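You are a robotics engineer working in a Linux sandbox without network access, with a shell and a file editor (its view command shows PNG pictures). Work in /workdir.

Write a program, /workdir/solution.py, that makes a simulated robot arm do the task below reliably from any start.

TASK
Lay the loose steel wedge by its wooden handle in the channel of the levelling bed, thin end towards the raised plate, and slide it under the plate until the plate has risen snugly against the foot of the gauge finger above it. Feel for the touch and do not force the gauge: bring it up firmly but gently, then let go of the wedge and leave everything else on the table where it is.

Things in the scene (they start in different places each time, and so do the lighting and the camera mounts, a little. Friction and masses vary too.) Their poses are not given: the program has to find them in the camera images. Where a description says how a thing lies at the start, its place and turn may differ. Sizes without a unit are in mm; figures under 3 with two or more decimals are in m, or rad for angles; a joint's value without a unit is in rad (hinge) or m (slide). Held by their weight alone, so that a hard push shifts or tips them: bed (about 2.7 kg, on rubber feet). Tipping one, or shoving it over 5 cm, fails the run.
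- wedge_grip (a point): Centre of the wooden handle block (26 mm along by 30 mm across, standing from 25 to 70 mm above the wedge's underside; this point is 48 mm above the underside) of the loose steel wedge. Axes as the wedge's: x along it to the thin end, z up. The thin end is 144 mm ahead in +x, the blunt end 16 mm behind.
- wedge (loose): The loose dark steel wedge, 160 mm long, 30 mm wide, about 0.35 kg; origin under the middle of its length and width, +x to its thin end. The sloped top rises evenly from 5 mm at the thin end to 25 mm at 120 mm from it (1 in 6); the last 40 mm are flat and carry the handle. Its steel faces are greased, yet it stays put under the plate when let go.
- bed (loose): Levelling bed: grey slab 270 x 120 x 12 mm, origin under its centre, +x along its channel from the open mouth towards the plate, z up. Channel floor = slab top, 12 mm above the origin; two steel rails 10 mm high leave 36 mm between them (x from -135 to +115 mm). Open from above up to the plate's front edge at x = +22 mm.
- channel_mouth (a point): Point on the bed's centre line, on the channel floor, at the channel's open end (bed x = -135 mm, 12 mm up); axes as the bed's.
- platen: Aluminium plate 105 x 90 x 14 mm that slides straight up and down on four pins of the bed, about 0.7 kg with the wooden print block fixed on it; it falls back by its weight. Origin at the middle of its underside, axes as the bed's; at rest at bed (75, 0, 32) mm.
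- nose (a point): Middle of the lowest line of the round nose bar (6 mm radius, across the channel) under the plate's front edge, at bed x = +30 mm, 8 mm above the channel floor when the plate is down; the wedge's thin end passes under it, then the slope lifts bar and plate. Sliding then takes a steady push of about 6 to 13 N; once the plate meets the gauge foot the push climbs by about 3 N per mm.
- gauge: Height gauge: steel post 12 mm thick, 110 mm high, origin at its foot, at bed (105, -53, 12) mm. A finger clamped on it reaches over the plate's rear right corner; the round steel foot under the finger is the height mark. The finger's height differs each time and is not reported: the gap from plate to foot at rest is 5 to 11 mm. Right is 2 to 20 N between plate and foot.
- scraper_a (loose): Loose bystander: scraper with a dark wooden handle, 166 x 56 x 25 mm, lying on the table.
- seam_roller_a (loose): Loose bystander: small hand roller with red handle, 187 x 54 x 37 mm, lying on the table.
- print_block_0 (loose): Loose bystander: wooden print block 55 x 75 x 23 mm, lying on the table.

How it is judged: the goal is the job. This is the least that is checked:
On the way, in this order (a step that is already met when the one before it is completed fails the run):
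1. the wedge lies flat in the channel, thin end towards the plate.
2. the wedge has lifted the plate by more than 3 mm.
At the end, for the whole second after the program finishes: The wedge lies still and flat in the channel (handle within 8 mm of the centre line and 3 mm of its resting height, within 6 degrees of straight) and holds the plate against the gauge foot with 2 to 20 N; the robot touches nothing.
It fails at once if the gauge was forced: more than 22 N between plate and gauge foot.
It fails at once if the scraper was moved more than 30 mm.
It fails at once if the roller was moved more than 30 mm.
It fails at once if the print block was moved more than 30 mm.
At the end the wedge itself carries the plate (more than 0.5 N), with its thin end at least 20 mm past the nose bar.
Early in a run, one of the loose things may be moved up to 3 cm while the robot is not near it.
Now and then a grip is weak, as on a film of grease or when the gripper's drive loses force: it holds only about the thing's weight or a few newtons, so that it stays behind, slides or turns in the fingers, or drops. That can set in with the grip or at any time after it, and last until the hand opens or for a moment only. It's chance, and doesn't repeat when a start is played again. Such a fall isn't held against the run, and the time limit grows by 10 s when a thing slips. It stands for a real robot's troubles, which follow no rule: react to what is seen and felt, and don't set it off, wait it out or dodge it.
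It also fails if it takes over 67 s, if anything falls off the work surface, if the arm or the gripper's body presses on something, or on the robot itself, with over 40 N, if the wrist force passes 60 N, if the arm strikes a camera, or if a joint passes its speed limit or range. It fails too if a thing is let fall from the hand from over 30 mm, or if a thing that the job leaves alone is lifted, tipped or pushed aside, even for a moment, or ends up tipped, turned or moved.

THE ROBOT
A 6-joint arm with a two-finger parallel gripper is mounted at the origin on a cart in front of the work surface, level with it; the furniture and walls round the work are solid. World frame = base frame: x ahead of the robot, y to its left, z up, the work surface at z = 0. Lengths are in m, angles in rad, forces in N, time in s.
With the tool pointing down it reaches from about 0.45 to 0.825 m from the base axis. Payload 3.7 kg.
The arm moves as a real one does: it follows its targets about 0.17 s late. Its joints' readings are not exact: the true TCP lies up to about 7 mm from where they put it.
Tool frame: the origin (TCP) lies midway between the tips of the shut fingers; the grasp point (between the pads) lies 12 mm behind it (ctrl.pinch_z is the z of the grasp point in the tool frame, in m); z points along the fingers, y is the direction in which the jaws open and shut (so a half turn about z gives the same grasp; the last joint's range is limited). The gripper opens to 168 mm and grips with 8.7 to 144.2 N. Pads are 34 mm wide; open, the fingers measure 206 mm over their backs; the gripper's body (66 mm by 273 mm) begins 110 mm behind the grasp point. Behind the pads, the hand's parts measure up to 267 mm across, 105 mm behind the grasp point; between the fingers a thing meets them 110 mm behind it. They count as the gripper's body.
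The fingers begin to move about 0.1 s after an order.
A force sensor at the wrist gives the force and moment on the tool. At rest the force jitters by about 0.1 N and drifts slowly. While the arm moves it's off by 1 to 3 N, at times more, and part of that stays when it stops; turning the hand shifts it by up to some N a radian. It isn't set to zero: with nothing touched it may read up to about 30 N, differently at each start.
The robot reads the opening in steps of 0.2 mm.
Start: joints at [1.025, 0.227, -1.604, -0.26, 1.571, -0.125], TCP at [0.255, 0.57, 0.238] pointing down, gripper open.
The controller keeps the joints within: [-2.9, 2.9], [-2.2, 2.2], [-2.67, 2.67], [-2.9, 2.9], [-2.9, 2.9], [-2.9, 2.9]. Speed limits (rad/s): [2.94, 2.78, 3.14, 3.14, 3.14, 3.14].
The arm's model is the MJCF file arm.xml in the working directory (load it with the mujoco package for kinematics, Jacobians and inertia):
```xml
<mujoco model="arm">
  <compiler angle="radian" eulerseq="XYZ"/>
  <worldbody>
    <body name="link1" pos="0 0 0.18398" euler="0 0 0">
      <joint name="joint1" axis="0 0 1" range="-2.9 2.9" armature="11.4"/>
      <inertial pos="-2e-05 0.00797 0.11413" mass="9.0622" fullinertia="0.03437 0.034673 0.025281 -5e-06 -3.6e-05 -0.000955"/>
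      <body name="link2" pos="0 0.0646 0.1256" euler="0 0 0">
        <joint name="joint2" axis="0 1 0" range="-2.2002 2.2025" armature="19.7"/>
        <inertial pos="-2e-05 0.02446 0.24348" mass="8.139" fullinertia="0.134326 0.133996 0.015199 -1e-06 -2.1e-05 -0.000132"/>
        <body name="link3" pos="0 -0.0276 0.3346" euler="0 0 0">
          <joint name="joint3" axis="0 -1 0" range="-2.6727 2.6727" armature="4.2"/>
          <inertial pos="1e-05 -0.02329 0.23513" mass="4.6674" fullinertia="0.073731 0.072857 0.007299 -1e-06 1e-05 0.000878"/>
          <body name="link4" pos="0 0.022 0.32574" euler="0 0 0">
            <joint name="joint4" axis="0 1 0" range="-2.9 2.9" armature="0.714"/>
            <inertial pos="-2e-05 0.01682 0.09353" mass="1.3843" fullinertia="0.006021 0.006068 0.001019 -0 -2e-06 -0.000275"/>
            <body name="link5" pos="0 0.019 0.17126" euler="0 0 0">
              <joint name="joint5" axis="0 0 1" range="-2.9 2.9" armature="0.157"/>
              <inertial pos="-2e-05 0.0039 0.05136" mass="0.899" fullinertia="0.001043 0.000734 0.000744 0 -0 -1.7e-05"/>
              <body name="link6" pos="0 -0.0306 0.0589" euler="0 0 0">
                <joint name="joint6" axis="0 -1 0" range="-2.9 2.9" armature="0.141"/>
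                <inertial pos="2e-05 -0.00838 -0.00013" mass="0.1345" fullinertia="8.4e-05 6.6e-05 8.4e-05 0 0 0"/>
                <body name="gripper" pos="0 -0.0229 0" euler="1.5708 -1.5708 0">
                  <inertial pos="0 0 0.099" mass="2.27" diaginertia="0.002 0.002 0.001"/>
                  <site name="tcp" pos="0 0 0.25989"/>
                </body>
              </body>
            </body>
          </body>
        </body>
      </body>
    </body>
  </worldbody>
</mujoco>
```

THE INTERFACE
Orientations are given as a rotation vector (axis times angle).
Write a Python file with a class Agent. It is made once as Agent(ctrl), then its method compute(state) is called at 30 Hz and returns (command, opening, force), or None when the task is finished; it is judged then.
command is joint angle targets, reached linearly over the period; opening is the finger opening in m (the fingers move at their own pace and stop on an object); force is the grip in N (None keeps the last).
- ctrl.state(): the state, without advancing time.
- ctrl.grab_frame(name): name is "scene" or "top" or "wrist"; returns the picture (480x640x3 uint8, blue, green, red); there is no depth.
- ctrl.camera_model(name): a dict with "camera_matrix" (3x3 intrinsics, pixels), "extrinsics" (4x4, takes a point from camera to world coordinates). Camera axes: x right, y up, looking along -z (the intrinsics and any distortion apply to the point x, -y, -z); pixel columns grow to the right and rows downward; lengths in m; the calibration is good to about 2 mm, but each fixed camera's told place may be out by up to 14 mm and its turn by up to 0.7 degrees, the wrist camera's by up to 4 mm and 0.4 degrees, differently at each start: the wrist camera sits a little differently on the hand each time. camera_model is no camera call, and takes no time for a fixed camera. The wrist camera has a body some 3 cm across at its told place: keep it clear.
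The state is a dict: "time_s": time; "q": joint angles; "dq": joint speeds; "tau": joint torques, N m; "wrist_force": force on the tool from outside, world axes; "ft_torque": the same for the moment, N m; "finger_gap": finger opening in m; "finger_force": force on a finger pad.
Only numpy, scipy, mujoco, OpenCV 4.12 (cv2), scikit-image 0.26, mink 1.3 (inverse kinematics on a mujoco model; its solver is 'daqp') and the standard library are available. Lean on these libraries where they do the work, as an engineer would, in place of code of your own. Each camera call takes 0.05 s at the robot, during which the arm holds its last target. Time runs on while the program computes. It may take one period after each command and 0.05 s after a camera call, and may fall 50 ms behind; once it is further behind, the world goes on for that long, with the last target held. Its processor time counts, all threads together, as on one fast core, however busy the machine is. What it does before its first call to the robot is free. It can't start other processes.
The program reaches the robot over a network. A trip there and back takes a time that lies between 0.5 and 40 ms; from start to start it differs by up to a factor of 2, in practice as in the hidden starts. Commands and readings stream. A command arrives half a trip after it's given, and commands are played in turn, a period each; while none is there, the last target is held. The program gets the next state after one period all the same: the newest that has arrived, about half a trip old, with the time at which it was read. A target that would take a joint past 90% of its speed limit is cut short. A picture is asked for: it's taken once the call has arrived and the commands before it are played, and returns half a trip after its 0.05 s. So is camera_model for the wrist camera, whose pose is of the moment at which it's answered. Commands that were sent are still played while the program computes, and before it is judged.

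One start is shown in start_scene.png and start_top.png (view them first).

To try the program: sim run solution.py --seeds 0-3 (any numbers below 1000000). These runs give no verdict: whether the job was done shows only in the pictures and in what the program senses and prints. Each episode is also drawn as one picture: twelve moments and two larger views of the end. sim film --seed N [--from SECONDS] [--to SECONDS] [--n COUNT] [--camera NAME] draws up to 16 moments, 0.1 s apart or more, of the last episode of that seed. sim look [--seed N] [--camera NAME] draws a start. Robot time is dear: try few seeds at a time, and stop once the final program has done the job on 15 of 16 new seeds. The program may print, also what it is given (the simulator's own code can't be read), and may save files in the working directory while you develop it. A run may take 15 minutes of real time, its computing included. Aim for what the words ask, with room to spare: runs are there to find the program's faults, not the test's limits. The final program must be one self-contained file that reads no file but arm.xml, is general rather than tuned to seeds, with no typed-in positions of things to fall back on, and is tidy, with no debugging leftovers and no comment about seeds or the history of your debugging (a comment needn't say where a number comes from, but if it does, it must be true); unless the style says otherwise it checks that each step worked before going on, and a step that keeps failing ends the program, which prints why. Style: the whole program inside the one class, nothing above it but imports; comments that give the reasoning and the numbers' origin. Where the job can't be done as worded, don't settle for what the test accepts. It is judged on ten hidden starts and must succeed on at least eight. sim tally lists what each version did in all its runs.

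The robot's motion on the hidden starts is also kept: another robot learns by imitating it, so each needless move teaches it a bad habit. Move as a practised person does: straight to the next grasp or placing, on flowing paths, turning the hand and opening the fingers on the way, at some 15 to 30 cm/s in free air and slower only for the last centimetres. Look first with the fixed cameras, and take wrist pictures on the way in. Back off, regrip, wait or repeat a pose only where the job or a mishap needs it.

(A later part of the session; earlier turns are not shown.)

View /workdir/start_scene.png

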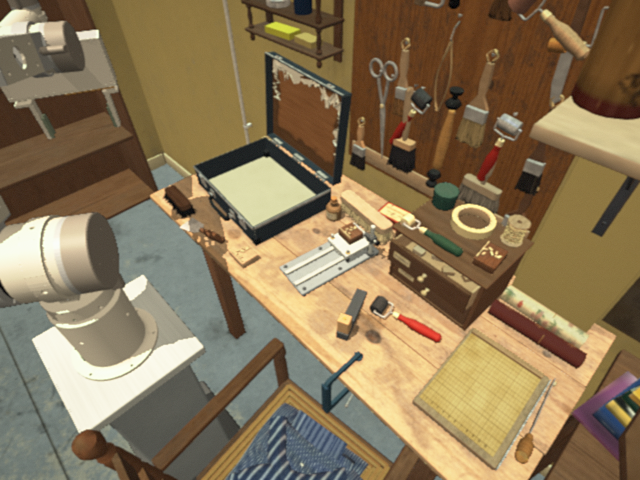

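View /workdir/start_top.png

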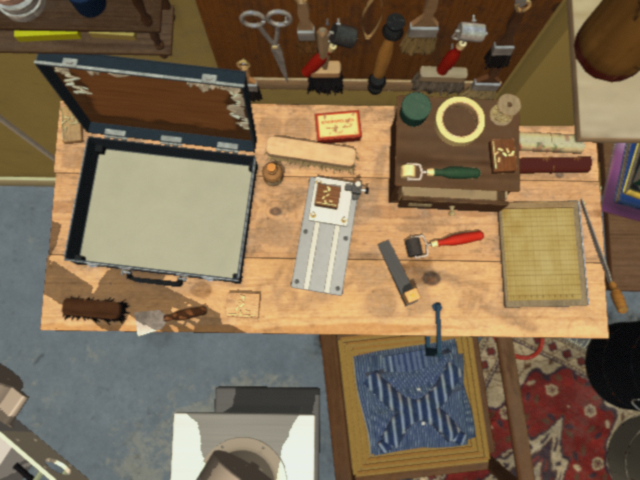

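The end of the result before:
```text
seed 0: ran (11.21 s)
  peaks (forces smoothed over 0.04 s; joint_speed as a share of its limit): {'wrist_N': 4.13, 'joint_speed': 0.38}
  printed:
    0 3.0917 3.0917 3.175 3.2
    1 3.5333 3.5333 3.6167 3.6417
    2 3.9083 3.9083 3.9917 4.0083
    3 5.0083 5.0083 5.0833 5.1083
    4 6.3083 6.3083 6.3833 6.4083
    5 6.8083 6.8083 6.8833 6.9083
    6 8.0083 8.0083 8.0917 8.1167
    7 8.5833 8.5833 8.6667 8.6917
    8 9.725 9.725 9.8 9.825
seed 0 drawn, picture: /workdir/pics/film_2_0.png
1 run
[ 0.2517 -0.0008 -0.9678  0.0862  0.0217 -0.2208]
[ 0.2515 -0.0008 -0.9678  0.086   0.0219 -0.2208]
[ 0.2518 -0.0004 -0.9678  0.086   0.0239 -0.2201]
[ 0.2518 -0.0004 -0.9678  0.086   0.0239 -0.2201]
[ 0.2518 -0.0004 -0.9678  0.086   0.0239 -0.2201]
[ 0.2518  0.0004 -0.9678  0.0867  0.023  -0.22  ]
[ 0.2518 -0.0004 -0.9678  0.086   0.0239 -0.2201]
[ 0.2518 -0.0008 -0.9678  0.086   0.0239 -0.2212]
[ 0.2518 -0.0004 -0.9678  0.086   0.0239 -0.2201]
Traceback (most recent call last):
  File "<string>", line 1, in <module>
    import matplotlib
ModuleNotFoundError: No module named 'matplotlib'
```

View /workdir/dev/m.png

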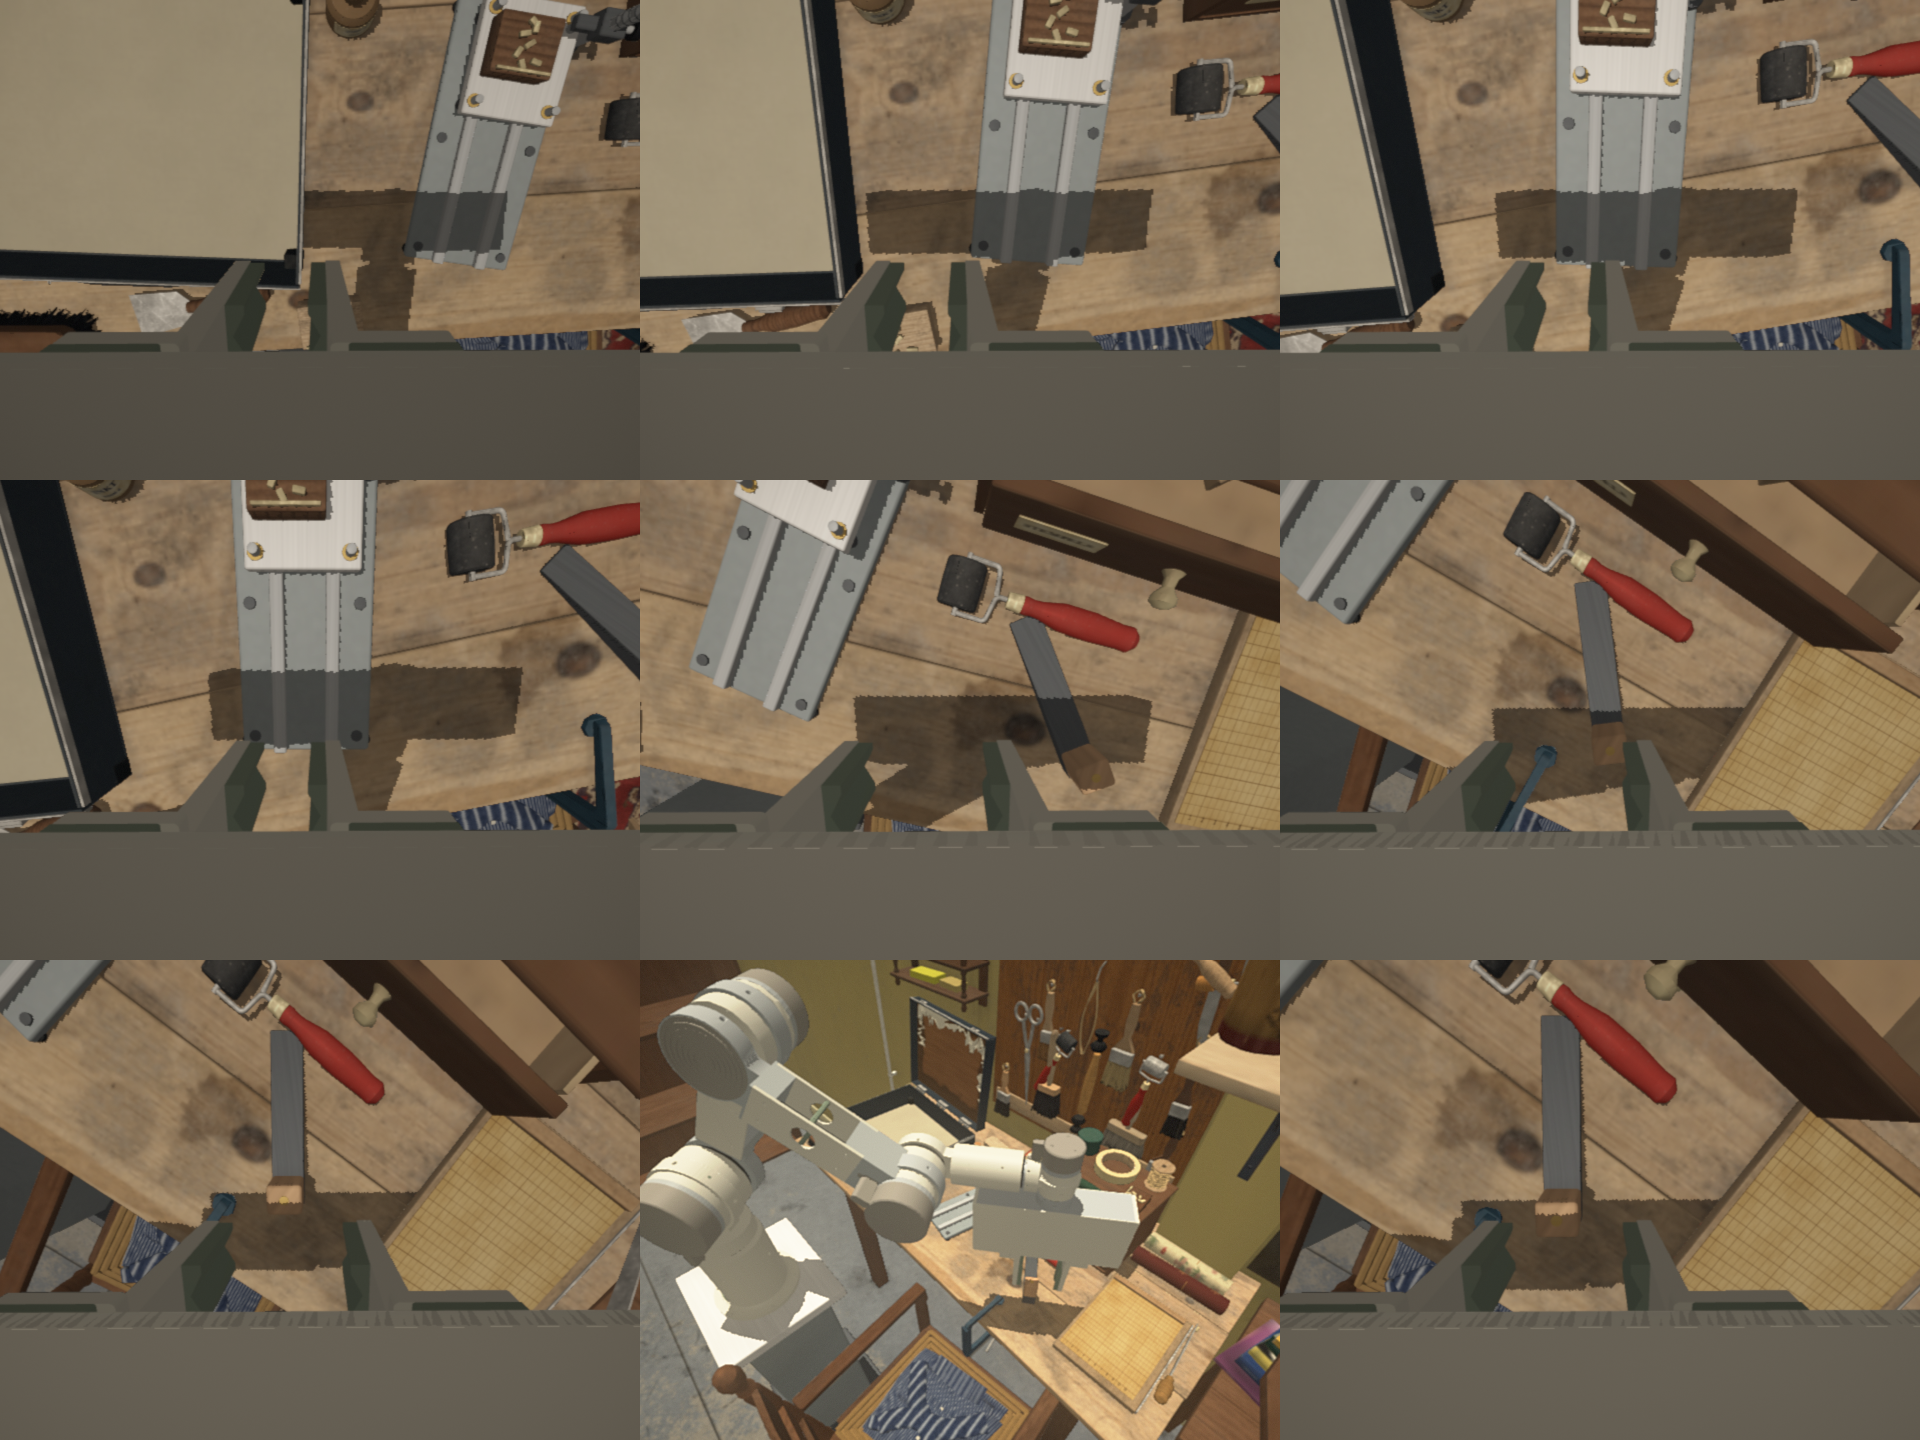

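```bash
cd /workdir; cat > dev/plot.py <<'E'
import cv2,numpy as np
COL=[(0,0,220),(0,150,0),(220,0,0),(0,0,0),(200,0,200),(0,160,200)]
def plot(x,ys,title='',W=950,H=300):
    I=np.full((H,W,3),255,'u1');ys=np.array(ys,float).reshape(len(x),-1);x=np.array(x)
    lo,hi=ys.min()-1e-9,ys.max()+1e-9
    X=lambda v:55+(v-x.min())/(np.ptp(x)+1e-9)*(W-65);Y=lambda v:H-20-(v-lo)/(hi-lo)*(H-40)
    def ticks(a,b,n):
        s=10**np.floor(np.log10((b-a)/n+1e-12));s*=min(k for k in(1,2,5,10) if (b-a)/(s*k)<=n*1.01);return np.arange(np.ceil(a/s)*s,b,s)
    for v in ticks(lo,hi,9): cv2.line(I,(55,int(Y(v))),(W,int(Y(v))),(220,)*3);cv2.putText(I,'%g'%round(v,5),(2,int(Y(v))+4),0,.4,0)
    for v in ticks(x.min(),x.max(),16): cv2.line(I,(int(X(v)),20),(int(X(v)),H-20),(220,)*3);cv2.putText(I,'%g'%round(v,5),(int(X(v))-10,H-5),0,.4,0)
    for y,c in zip(ys.T,COL): cv2.polylines(I,[(np.c_[X(x),Y(y)]*16).astype('i4')],False,c,1,cv2.LINE_AA,4)
    cv2.putText(I,title,(60,14),0,.5,0);return I
E
cat > dev/t2.py <<'E'
from t1 import *
from plot import *
log,pics,sc=pickle.load(open('dev/p1.pkl','rb'))
mount=np.linalg.inv(fk(pics[3][4]['q']))@pics[3][1]['extrinsics'];K=pics[3][1]['camera_matrix']
T=[]
for i,(I,M,a,b,c) in enumerate(pics):
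  for f in (0,.25,.5,.75,1):
    H=fk(a['q']+f*(b['q']-a['q']));v=V.make_view(I,K,H@mount);g=a['finger_gap']*500
    for s in(-1,1):
        V.paint(v.hidden,V.project(v,V.apply(H,np.vstack([V.box((-18,18),(s*(g-1),s*(g+13)),(1,-5)),V.box((-19,19),(s*(g-1),s*(g+24)),(-110,-120))]))),1)
    V.paint(v.hidden,V.project(v,V.apply(H,V.box((-33,33),(-137,137),(-116,-165)))),1)
    wood=np.median(v.grey[v.hidden==0]);v.contrast=0.55*wood;v.split=wood+v.contrast/2
    sh,p=(V.bed_shape,[.575,-.189,0,-.22,0,0]) if i<4 else (V.wedge_shape,[.449,-.496,0,.63,0,0])
    t=time.time();s,p=V.find(v,sh,np.array(p),.05,[-4,0,4]);q,p=V.fit(v,sh,p);t=time.time()-t
    q2,p2=V.fit(v,sh,p,(0,1,2,3))
    print(i,f,'%.2f %.2f %.2f %.3f'%(wood,s,q,t),p[[0,1,3]],'%.2f'%q2,p2[:4])
    if f==.5 and i in(0,3,6,8):
        J=I.copy() if i<6 else cv2.cvtColor((v.grey*255).astype('u1'),8);J[v.hidden>0,0]=200;J=cv2.resize(J,None,fx=2,fy=2);draw(V,v,sh,p2,J,2);T.append(J[:740,320:] if i==0 else J[:740,100:1060])
cv2.imwrite('dev/m.png',np.vstack([np.hstack(T[:2]),np.hstack(T[2:])]))
t=np.array([l[0]['time_s'] for l in log]);P=np.array([fk(l[0]['q'])[:3,3] for l in log]);C=np.array([l[2][:3] for l in log])
cv2.imwrite('dev/m2.png',np.vstack([plot(t,np.c_[P[:,1],C[:,1]],'y',1600),plot(t,[l[0]['dq'] for l in log],'dq',1600),plot(t,[l[0]['wrist_force']-log[0][0]['wrist_force'] for l in log],'F',1600),plot(t,[l[0]['ft_torque']-log[0][0]['ft_torque'] for l in log],'M',1600)]))
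print(P[-1]-C[-1])
E
OMP_NUM_THREADS=1 python dev/t2.py
```

View /workdir/dev/m.png

View /workdir/dev/m2.png

```text
0 0 0.75 0.49 0.51 0.017 [ 0.562  -0.185  -0.2192] 0.61 [ 0.5619 -0.1891 -0.0071 -0.2176]
0 0.25 0.75 0.49 0.51 0.013 [ 0.5605 -0.1896 -0.2245] 0.55 [ 0.56   -0.1922 -0.0046 -0.224 ]
0 0.5 0.75 0.48 0.46 0.013 [ 0.5589 -0.1972 -0.2236] 0.69 [ 0.555  -0.2002 -0.0125 -0.2269]
0 0.75 0.75 0.47 0.39 0.013 [ 0.5561 -0.2024 -0.2293] 0.63 [ 0.5579 -0.2067 -0.0137 -0.2317]
0 1 0.75 0.46 0.49 0.013 [ 0.5549 -0.2026 -0.239 ] 0.58 [ 0.5549 -0.2091 -0.0103 -0.2377]
1 0 0.71 0.46 0.74 0.012 [ 0.5621 -0.1849 -0.2195] 0.76 [ 0.5629 -0.1861 -0.0042 -0.2168]
1 0.25 0.71 0.45 0.51 0.011 [ 0.5608 -0.1895 -0.2246] 0.76 [ 0.5616 -0.1915 -0.0062 -0.2215]
1 0.5 0.71 0.44 0.45 0.012 [ 0.5598 -0.1963 -0.2263] 0.77 [ 0.5574 -0.1965 -0.0089 -0.2257]
1 0.75 0.71 0.43 0.42 0.011 [ 0.5567 -0.2014 -0.231 ] 0.77 [ 0.557  -0.202  -0.0096 -0.2313]
1 1 0.71 0.42 0.48 0.012 [ 0.5591 -0.2036 -0.2343] 0.77 [ 0.5543 -0.2074 -0.013  -0.2349]
2 0 0.68 0.45 0.77 0.011 [ 0.5615 -0.1873 -0.2192] 0.79 [ 0.5624 -0.188  -0.0042 -0.2199]
2 0.25 0.68 0.44 0.37 0.010 [ 0.5586 -0.1907 -0.2205] 0.37 [ 0.5586 -0.1907  0.     -0.2205]
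2 0.5 0.68 0.43 0.50 0.010 [ 0.5601 -0.1925 -0.2216] 0.51 [ 0.5601 -0.1925  0.     -0.2216]
2 0.75 0.68 0.42 0.45 0.011 [ 0.5598 -0.1982 -0.2284] 0.72 [ 0.558  -0.197  -0.0077 -0.2291]
2 1 0.68 0.42 0.30 0.011 [ 0.5599 -0.1997 -0.2376] 0.79 [ 0.5567 -0.1999 -0.0099 -0.2302]
3 0 0.67 0.42 0.53 0.011 [ 0.5606 -0.1907 -0.2202] 0.83 [ 0.5617 -0.1916 -0.0056 -0.2235]
3 0.25 0.67 0.42 0.53 0.012 [ 0.5606 -0.1907 -0.2204] 0.83 [ 0.5617 -0.1916 -0.0057 -0.2234]
3 0.5 0.67 0.42 0.53 0.012 [ 0.5606 -0.1907 -0.2204] 0.83 [ 0.5617 -0.1916 -0.0057 -0.2235]
3 0.75 0.67 0.42 0.53 0.012 [ 0.5606 -0.1907 -0.2205] 0.83 [ 0.5617 -0.1916 -0.0057 -0.2235]
3 1 0.67 0.42 0.53 0.012 [ 0.5606 -0.1907 -0.2205] 0.83 [ 0.5617 -0.1916 -0.0056 -0.2235]
4 0 0.65 0.78 0.59 0.010 [ 0.4446 -0.4743  0.6235] 0.90 [ 0.4396 -0.4808 -0.0182  0.6104]
4 0.25 0.65 0.78 0.55 0.010 [ 0.4464 -0.4802  0.6235] 0.89 [ 0.4414 -0.4869 -0.0181  0.6247]
4 0.5 0.65 0.79 0.66 0.010 [ 0.4481 -0.4863  0.6513] 0.90 [ 0.4433 -0.4929 -0.0178  0.6395]
4 0.75 0.65 0.79 0.64 0.010 [ 0.4498 -0.4923  0.6657] 0.89 [ 0.4453 -0.4987 -0.0173  0.6537]
4 1 0.65 0.80 0.65 0.010 [ 0.4515 -0.4982  0.6796] 0.89 [ 0.447  -0.5047 -0.0172  0.6683]
5 0 0.64 0.77 0.81 0.010 [ 0.4483 -0.4779  0.6173] 0.89 [ 0.4472 -0.4786 -0.0059  0.6184]
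5 0.25 0.64 0.77 0.80 0.010 [ 0.4483 -0.4816  0.626 ] 0.89 [ 0.4473 -0.4822 -0.0057  0.6274]
5 0.5 0.64 0.78 0.80 0.009 [ 0.4484 -0.4851  0.635 ] 0.89 [ 0.4473 -0.4858 -0.0058  0.6365]
5 0.75 0.64 0.77 0.80 0.009 [ 0.4484 -0.4887  0.6441] 0.89 [ 0.4473 -0.4895 -0.0058  0.6455]
5 1 0.64 0.77 0.79 0.009 [ 0.4483 -0.4924  0.6529] 0.89 [ 0.4472 -0.4931 -0.0062  0.6543]
6 0 0.63 0.86 0.76 0.009 [ 0.4483 -0.4833  0.626 ] 0.83 [ 0.4463 -0.4836 -0.0108  0.6294]
6 0.25 0.63 0.87 0.74 0.010 [ 0.4482 -0.4832  0.6248] 0.83 [ 0.4462 -0.4836 -0.0111  0.6296]
6 0.5 0.63 0.87 0.74 0.009 [ 0.4482 -0.4832  0.6248] 0.83 [ 0.4462 -0.4836 -0.0111  0.6297]
6 0.75 0.63 0.87 0.74 0.010 [ 0.4482 -0.4832  0.6249] 0.83 [ 0.4462 -0.4836 -0.0108  0.6294]
6 1 0.63 0.86 0.74 0.010 [ 0.4482 -0.4833  0.6252] 0.83 [ 0.4462 -0.4836 -0.0109  0.6297]
7 0 0.63 0.87 0.83 0.010 [ 0.448  -0.4836  0.6276] 0.81 [ 0.4459 -0.484  -0.0103  0.6301]
7 0.25 0.63 0.86 0.76 0.010 [ 0.4485 -0.4835  0.6271] 0.81 [ 0.4461 -0.4838 -0.0116  0.6299]
7 0.5 0.63 0.87 0.52 0.010 [ 0.4491 -0.4832  0.6254] 0.81 [ 0.4458 -0.4836 -0.0152  0.6302]
7 0.75 0.63 0.85 0.44 0.010 [ 0.4471 -0.4845  0.6241] 0.80 [ 0.4458 -0.4835 -0.0171  0.6301]
7 1 0.63 0.83 0.47 0.010 [ 0.4502 -0.4827  0.6241] 0.81 [ 0.4454 -0.4833 -0.0208  0.6305]
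8 0 0.63 0.86 0.10 0.008 [ 0.4478 -0.4819  0.63  ] 0.10 [ 0.4478 -0.4819  0.      0.63  ]
8 0.25 0.63 0.86 0.10 0.008 [ 0.4478 -0.4819  0.63  ] 0.10 [ 0.4478 -0.4819  0.      0.63  ]
8 0.5 0.63 0.86 0.10 0.008 [ 0.4478 -0.4819  0.63  ] 0.10 [ 0.4478 -0.4819  0.      0.63  ]
8 0.75 0.63 0.86 0.10 0.008 [ 0.4478 -0.4819  0.63  ] 0.10 [ 0.4478 -0.4819  0.      0.63  ]
8 1 0.63 0.86 0.10 0.008 [ 0.4478 -0.4819  0.63  ] 0.10 [ 0.4478 -0.4819  0.      0.63  ]
[ 0. -0.  0.]
```

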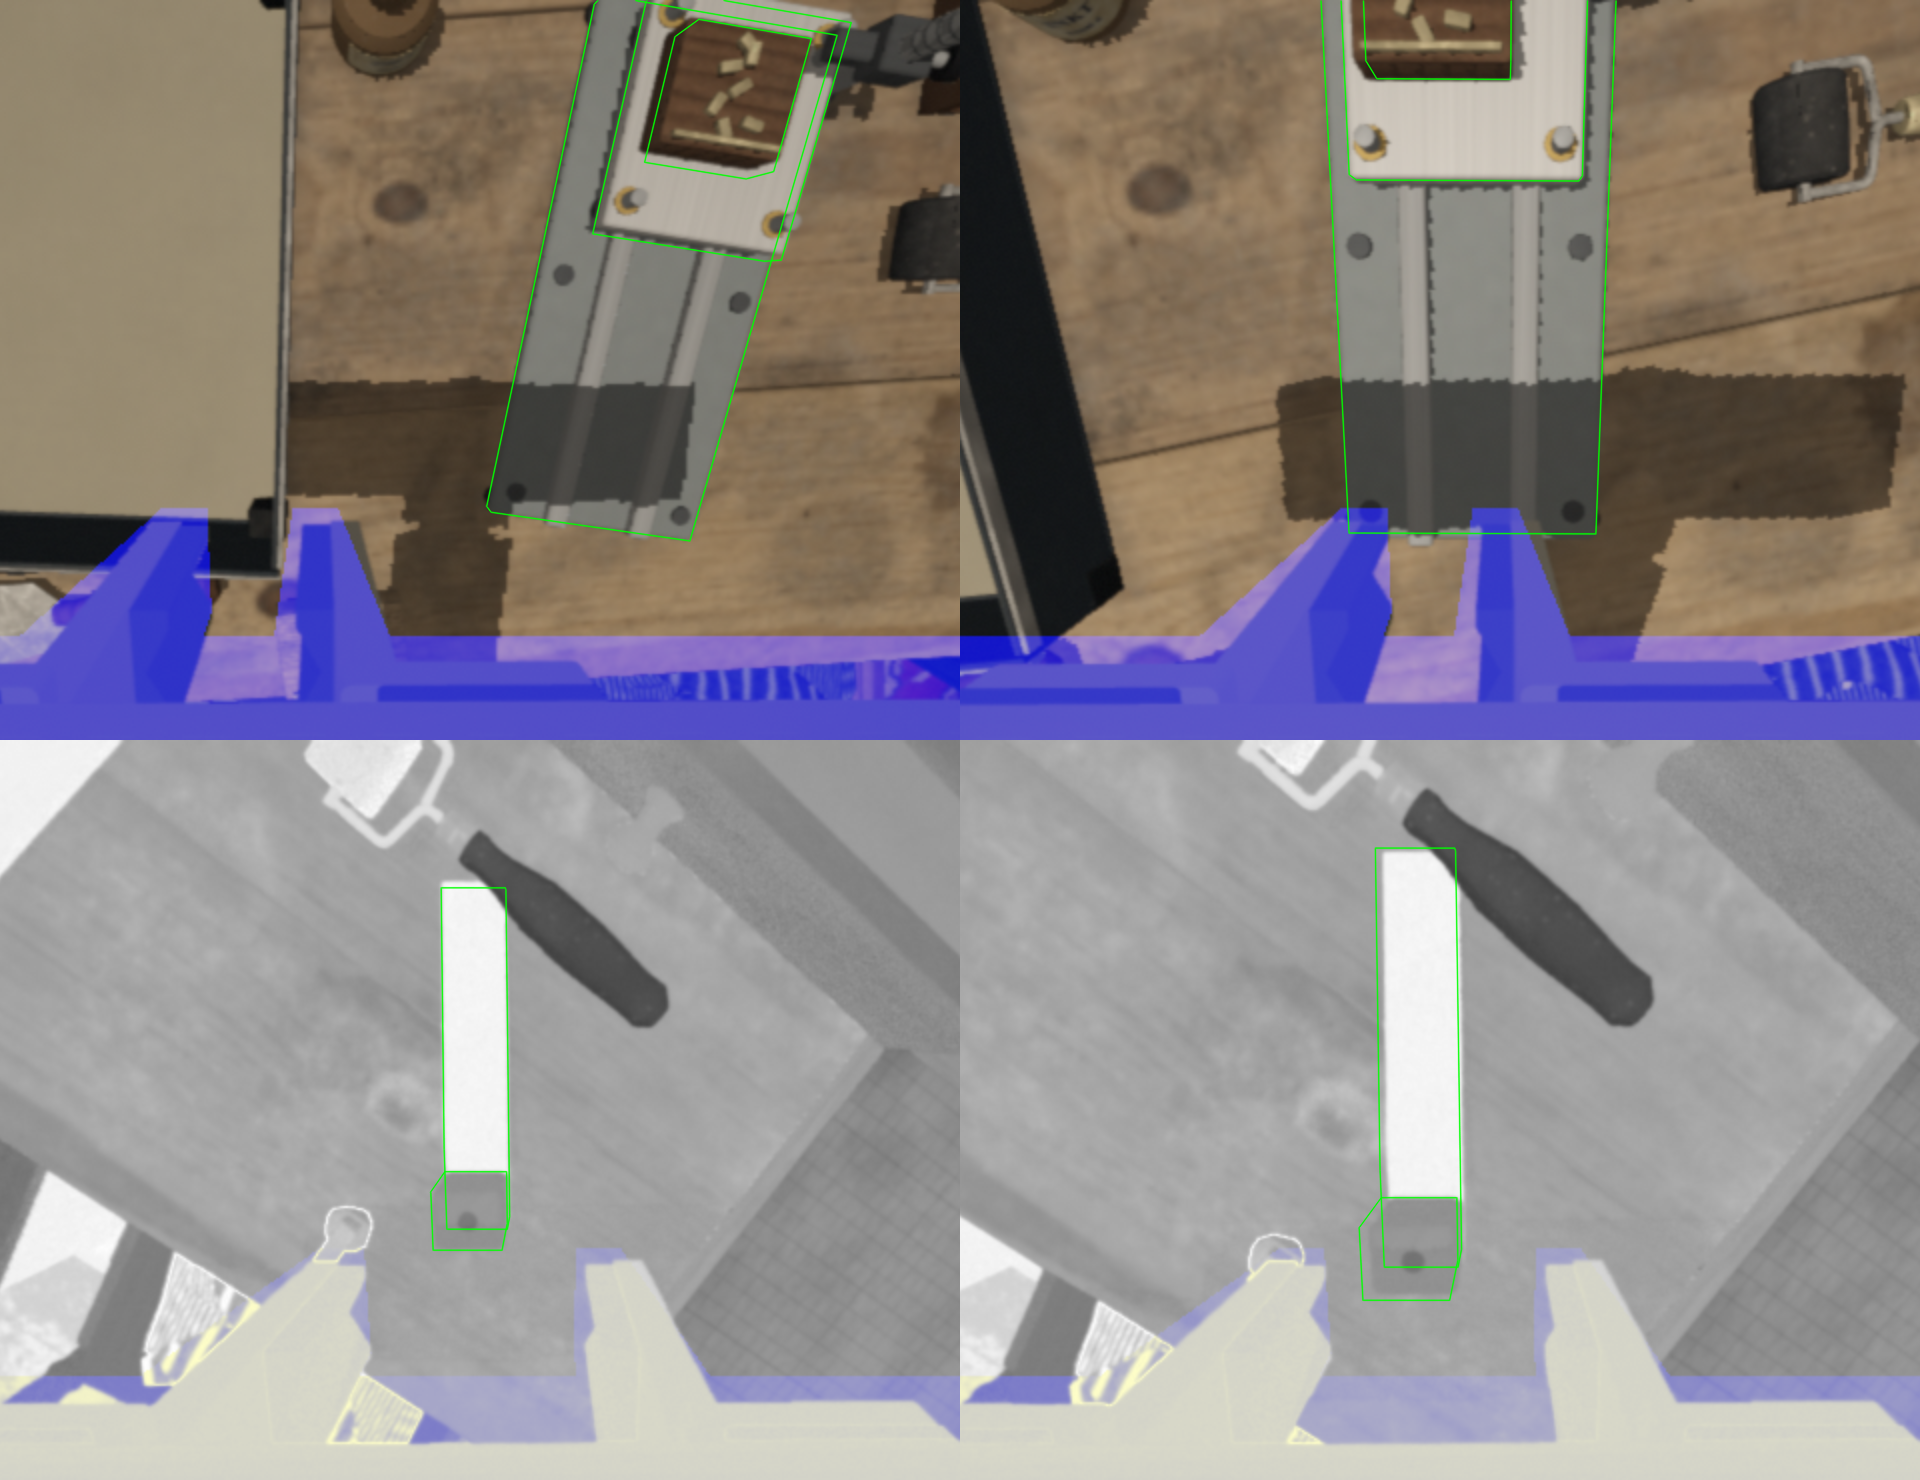

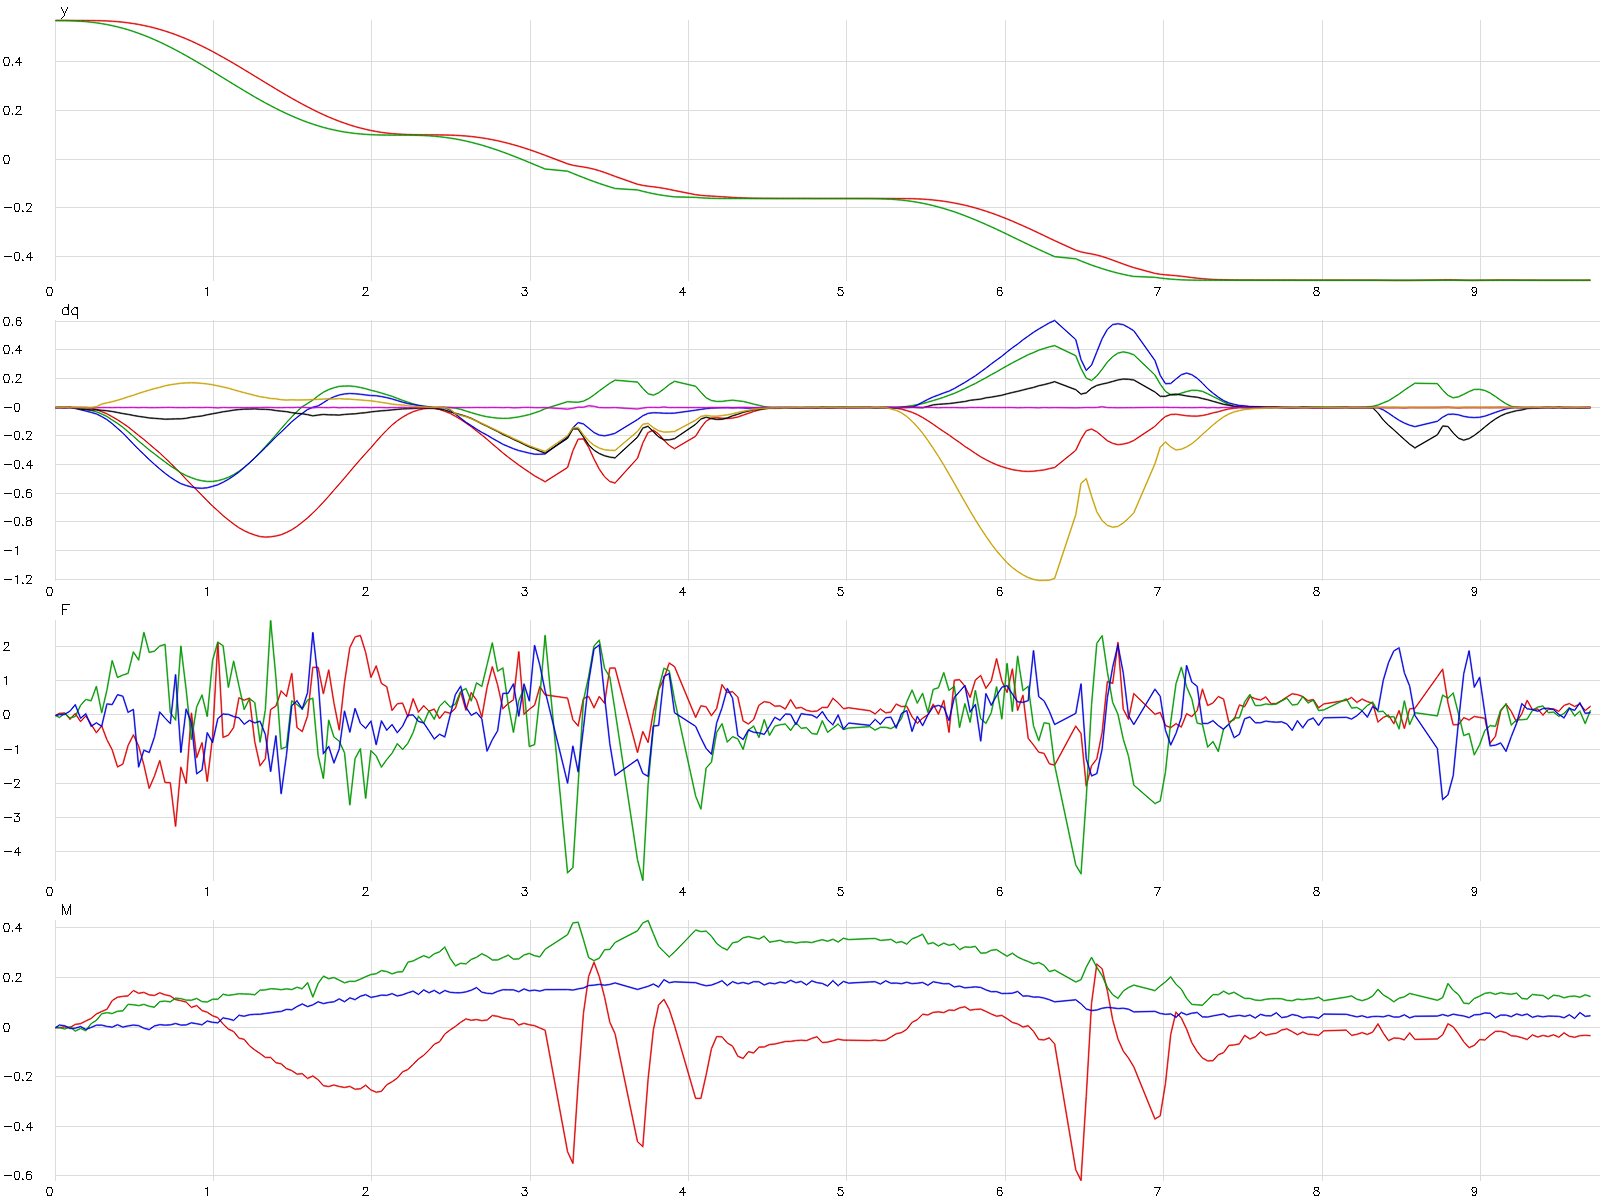

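```bash
cd /workdir; cat > dev/t3.py <<'E'
from t1 import *
log,pics,sc=pickle.load(open('dev/p1.pkl','rb'))
mount=np.linalg.inv(fk(pics[3][4]['q']))@pics[3][1]['extrinsics'];K=pics[3][1]['camera_matrix']
vs=[V.make_view(I,K,fk(a['q']+.35*(b['q']-a['q']))@mount) for I,M,a,b,c in pics]
def tri(obs):
    r=least_squares(lambda p:np.concatenate([V.project(vs[i],p)-np.array(u)%[640,480] for i,u in obs.items()]),[.6,-.4,.1]);return r.x,abs(r.fun).max()
print('knob',tri({4:(1163,597),5:(1685,568),6:(366,1013),8:(1661,983)}))
print('drawer right top corner',tri({5:(1892,651),6:(556,1117)}))
print('handle dot',tri({4:(1095,780),6:(284,1200),8:(1556,1220)}))
print('red end',tri({4:(1138,640),5:(1691,637),6:(381,1098),8:(1673,1097)}))
print('foot',V.unproject(vs[4],[(977,512),(1250,612)],-.006), 'drawer low edge',V.unproject(vs[4],[(985,527),(1279,620)],.09))
T=[]
for s in (0,11,20,23,25,44,45,56):
    v=V.make_view(cv2.imread(f'dev/looks/top_{s}.png'),D['top'][1]['camera_matrix'],D['top'][1]['extrinsics'])
    g=np.mgrid[.9:.3:-.004,.2:-.75:-.004];P=np.dstack([g[0],g[1],0*g[0]]);uv=V.project(v,P).astype('f4')
    I=cv2.remap(v.image,uv,None,1);val=cv2.remap(v.value,uv,None,1)
    m=(val<.55*np.percentile(val,70)).astype('u1')
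    m=cv2.morphologyEx(m,cv2.MORPH_OPEN,np.ones((3,3)))
    I=cv2.resize(I,None,fx=2,fy=2);cv2.drawContours(I,[c*2 for c in cv2.findContours(m,0,1)[0]],-1,(0,255,0));T.append(I)
    if s==0:
        for j in(130,140,160,180,195): print(P[np.nonzero(m[:75,j])[0].max(),j])
cv2.imwrite('dev/m.png',np.vstack([np.hstack(T[:4]),np.hstack(T[4:])]))
E
python dev/t3.py
```

View /workdir/dev/m.png

```text
knob (array([ 0.5866, -0.4541,  0.1292]), np.float64(2.6090117473253542))
drawer right top corner (array([ 0.5988, -0.5686,  0.162 ]), np.float64(0.398395150476091))
handle dot (array([ 0.4478, -0.4838,  0.0663]), np.float64(3.4162191922677607))
red end (array([ 0.5673, -0.5053,  0.0096]), np.float64(1.4465388136748913))
foot [[ 0.2999 -1.2586 -0.006 ]
 [ 0.2347 -1.7508 -0.006 ]] drawer low edge [[ 0.3512 -1.0323  0.09  ]
 [ 0.3149 -1.4115  0.09  ]]
Traceback (most recent call last):
  File "/workdir/dev/t3.py", line 21, in <module>
    for j in(130,140,160,180,195): print(P[np.nonzero(m[:75,j])[0].max(),j])
                                           ~~~~~~~~~~~~~~~~~~~~~~~~~~~^^
ValueError: zero-size array to reduction operation maximum which has no identity
```

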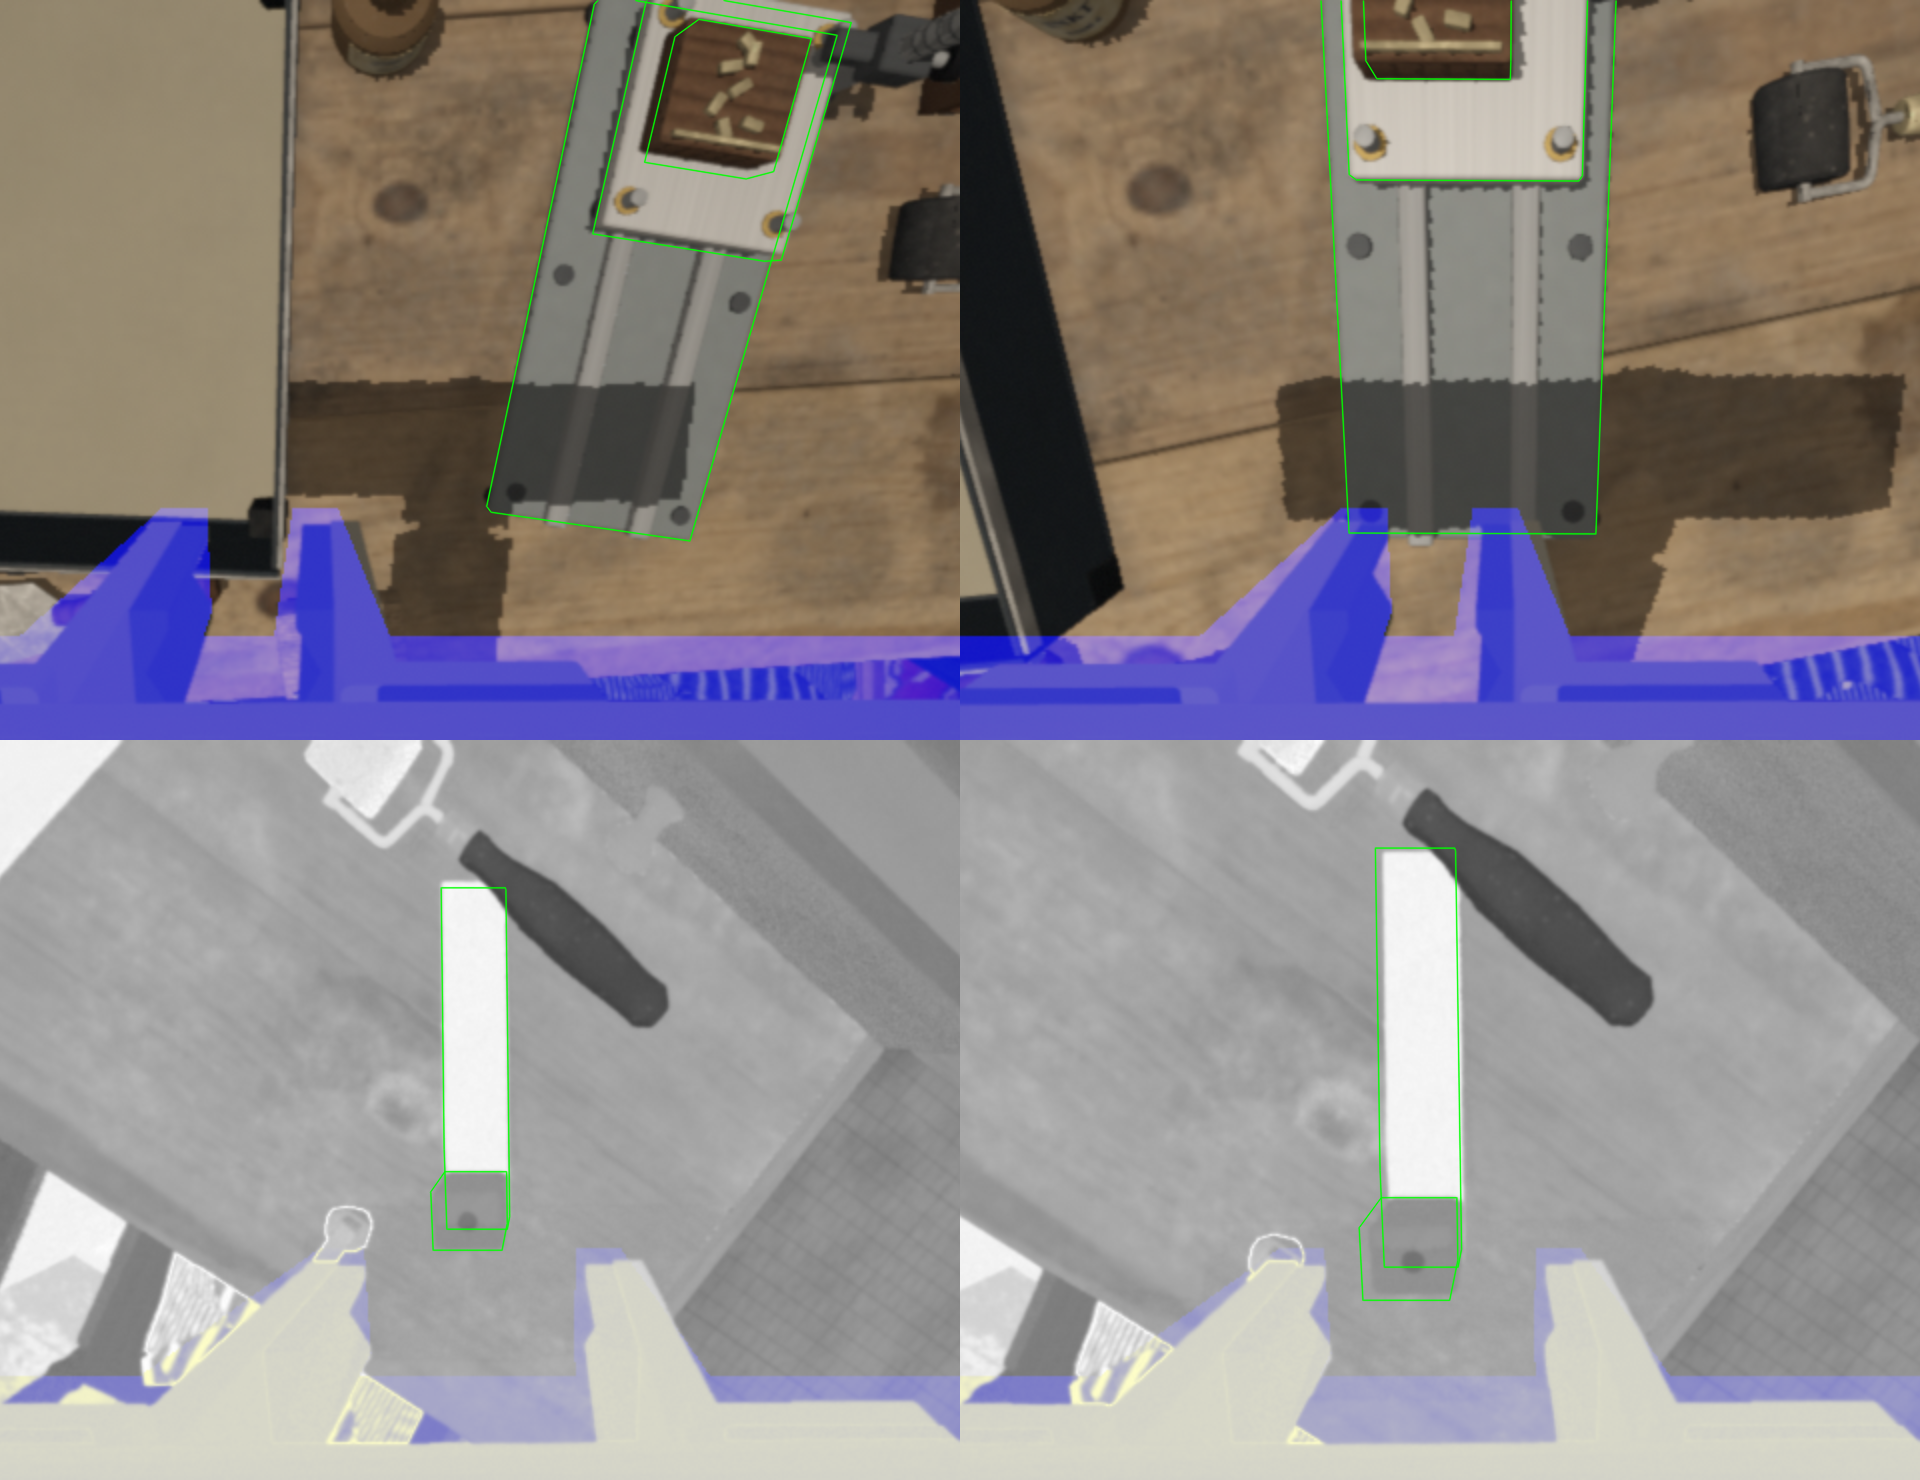

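```bash
cd /workdir; sed -i 's/for j in(130,140/for j in(135,140/; s/\[(977,512),(1250,612)\]/[(337,32),(610,132)]/; s/\[(985,527),(1279,620)\]/[(345,47),(639,140)]/' dev/t3.py; python dev/t3.py
```

View /workdir/dev/m.png

```text
knob (array([ 0.5866, -0.4541,  0.1292]), np.float64(2.6090117473253542))
drawer right top corner (array([ 0.5988, -0.5686,  0.162 ]), np.float64(0.398395150476091))
handle dot (array([ 0.4478, -0.4838,  0.0663]), np.float64(3.4162191922677607))
red end (array([ 0.5673, -0.5053,  0.0096]), np.float64(1.4465388136748913))
foot [[ 0.6394 -0.3341 -0.006 ]
 [ 0.6179 -0.6063 -0.006 ]] drawer low edge [[ 0.606  -0.3439  0.09  ]
 [ 0.5974 -0.5577  0.09  ]]
[ 0.604 -0.34   0.   ]
[ 0.64 -0.36  0.  ]
[ 0.636 -0.44   0.   ]
[ 0.632 -0.52   0.   ]
[ 0.632 -0.58   0.   ]
```

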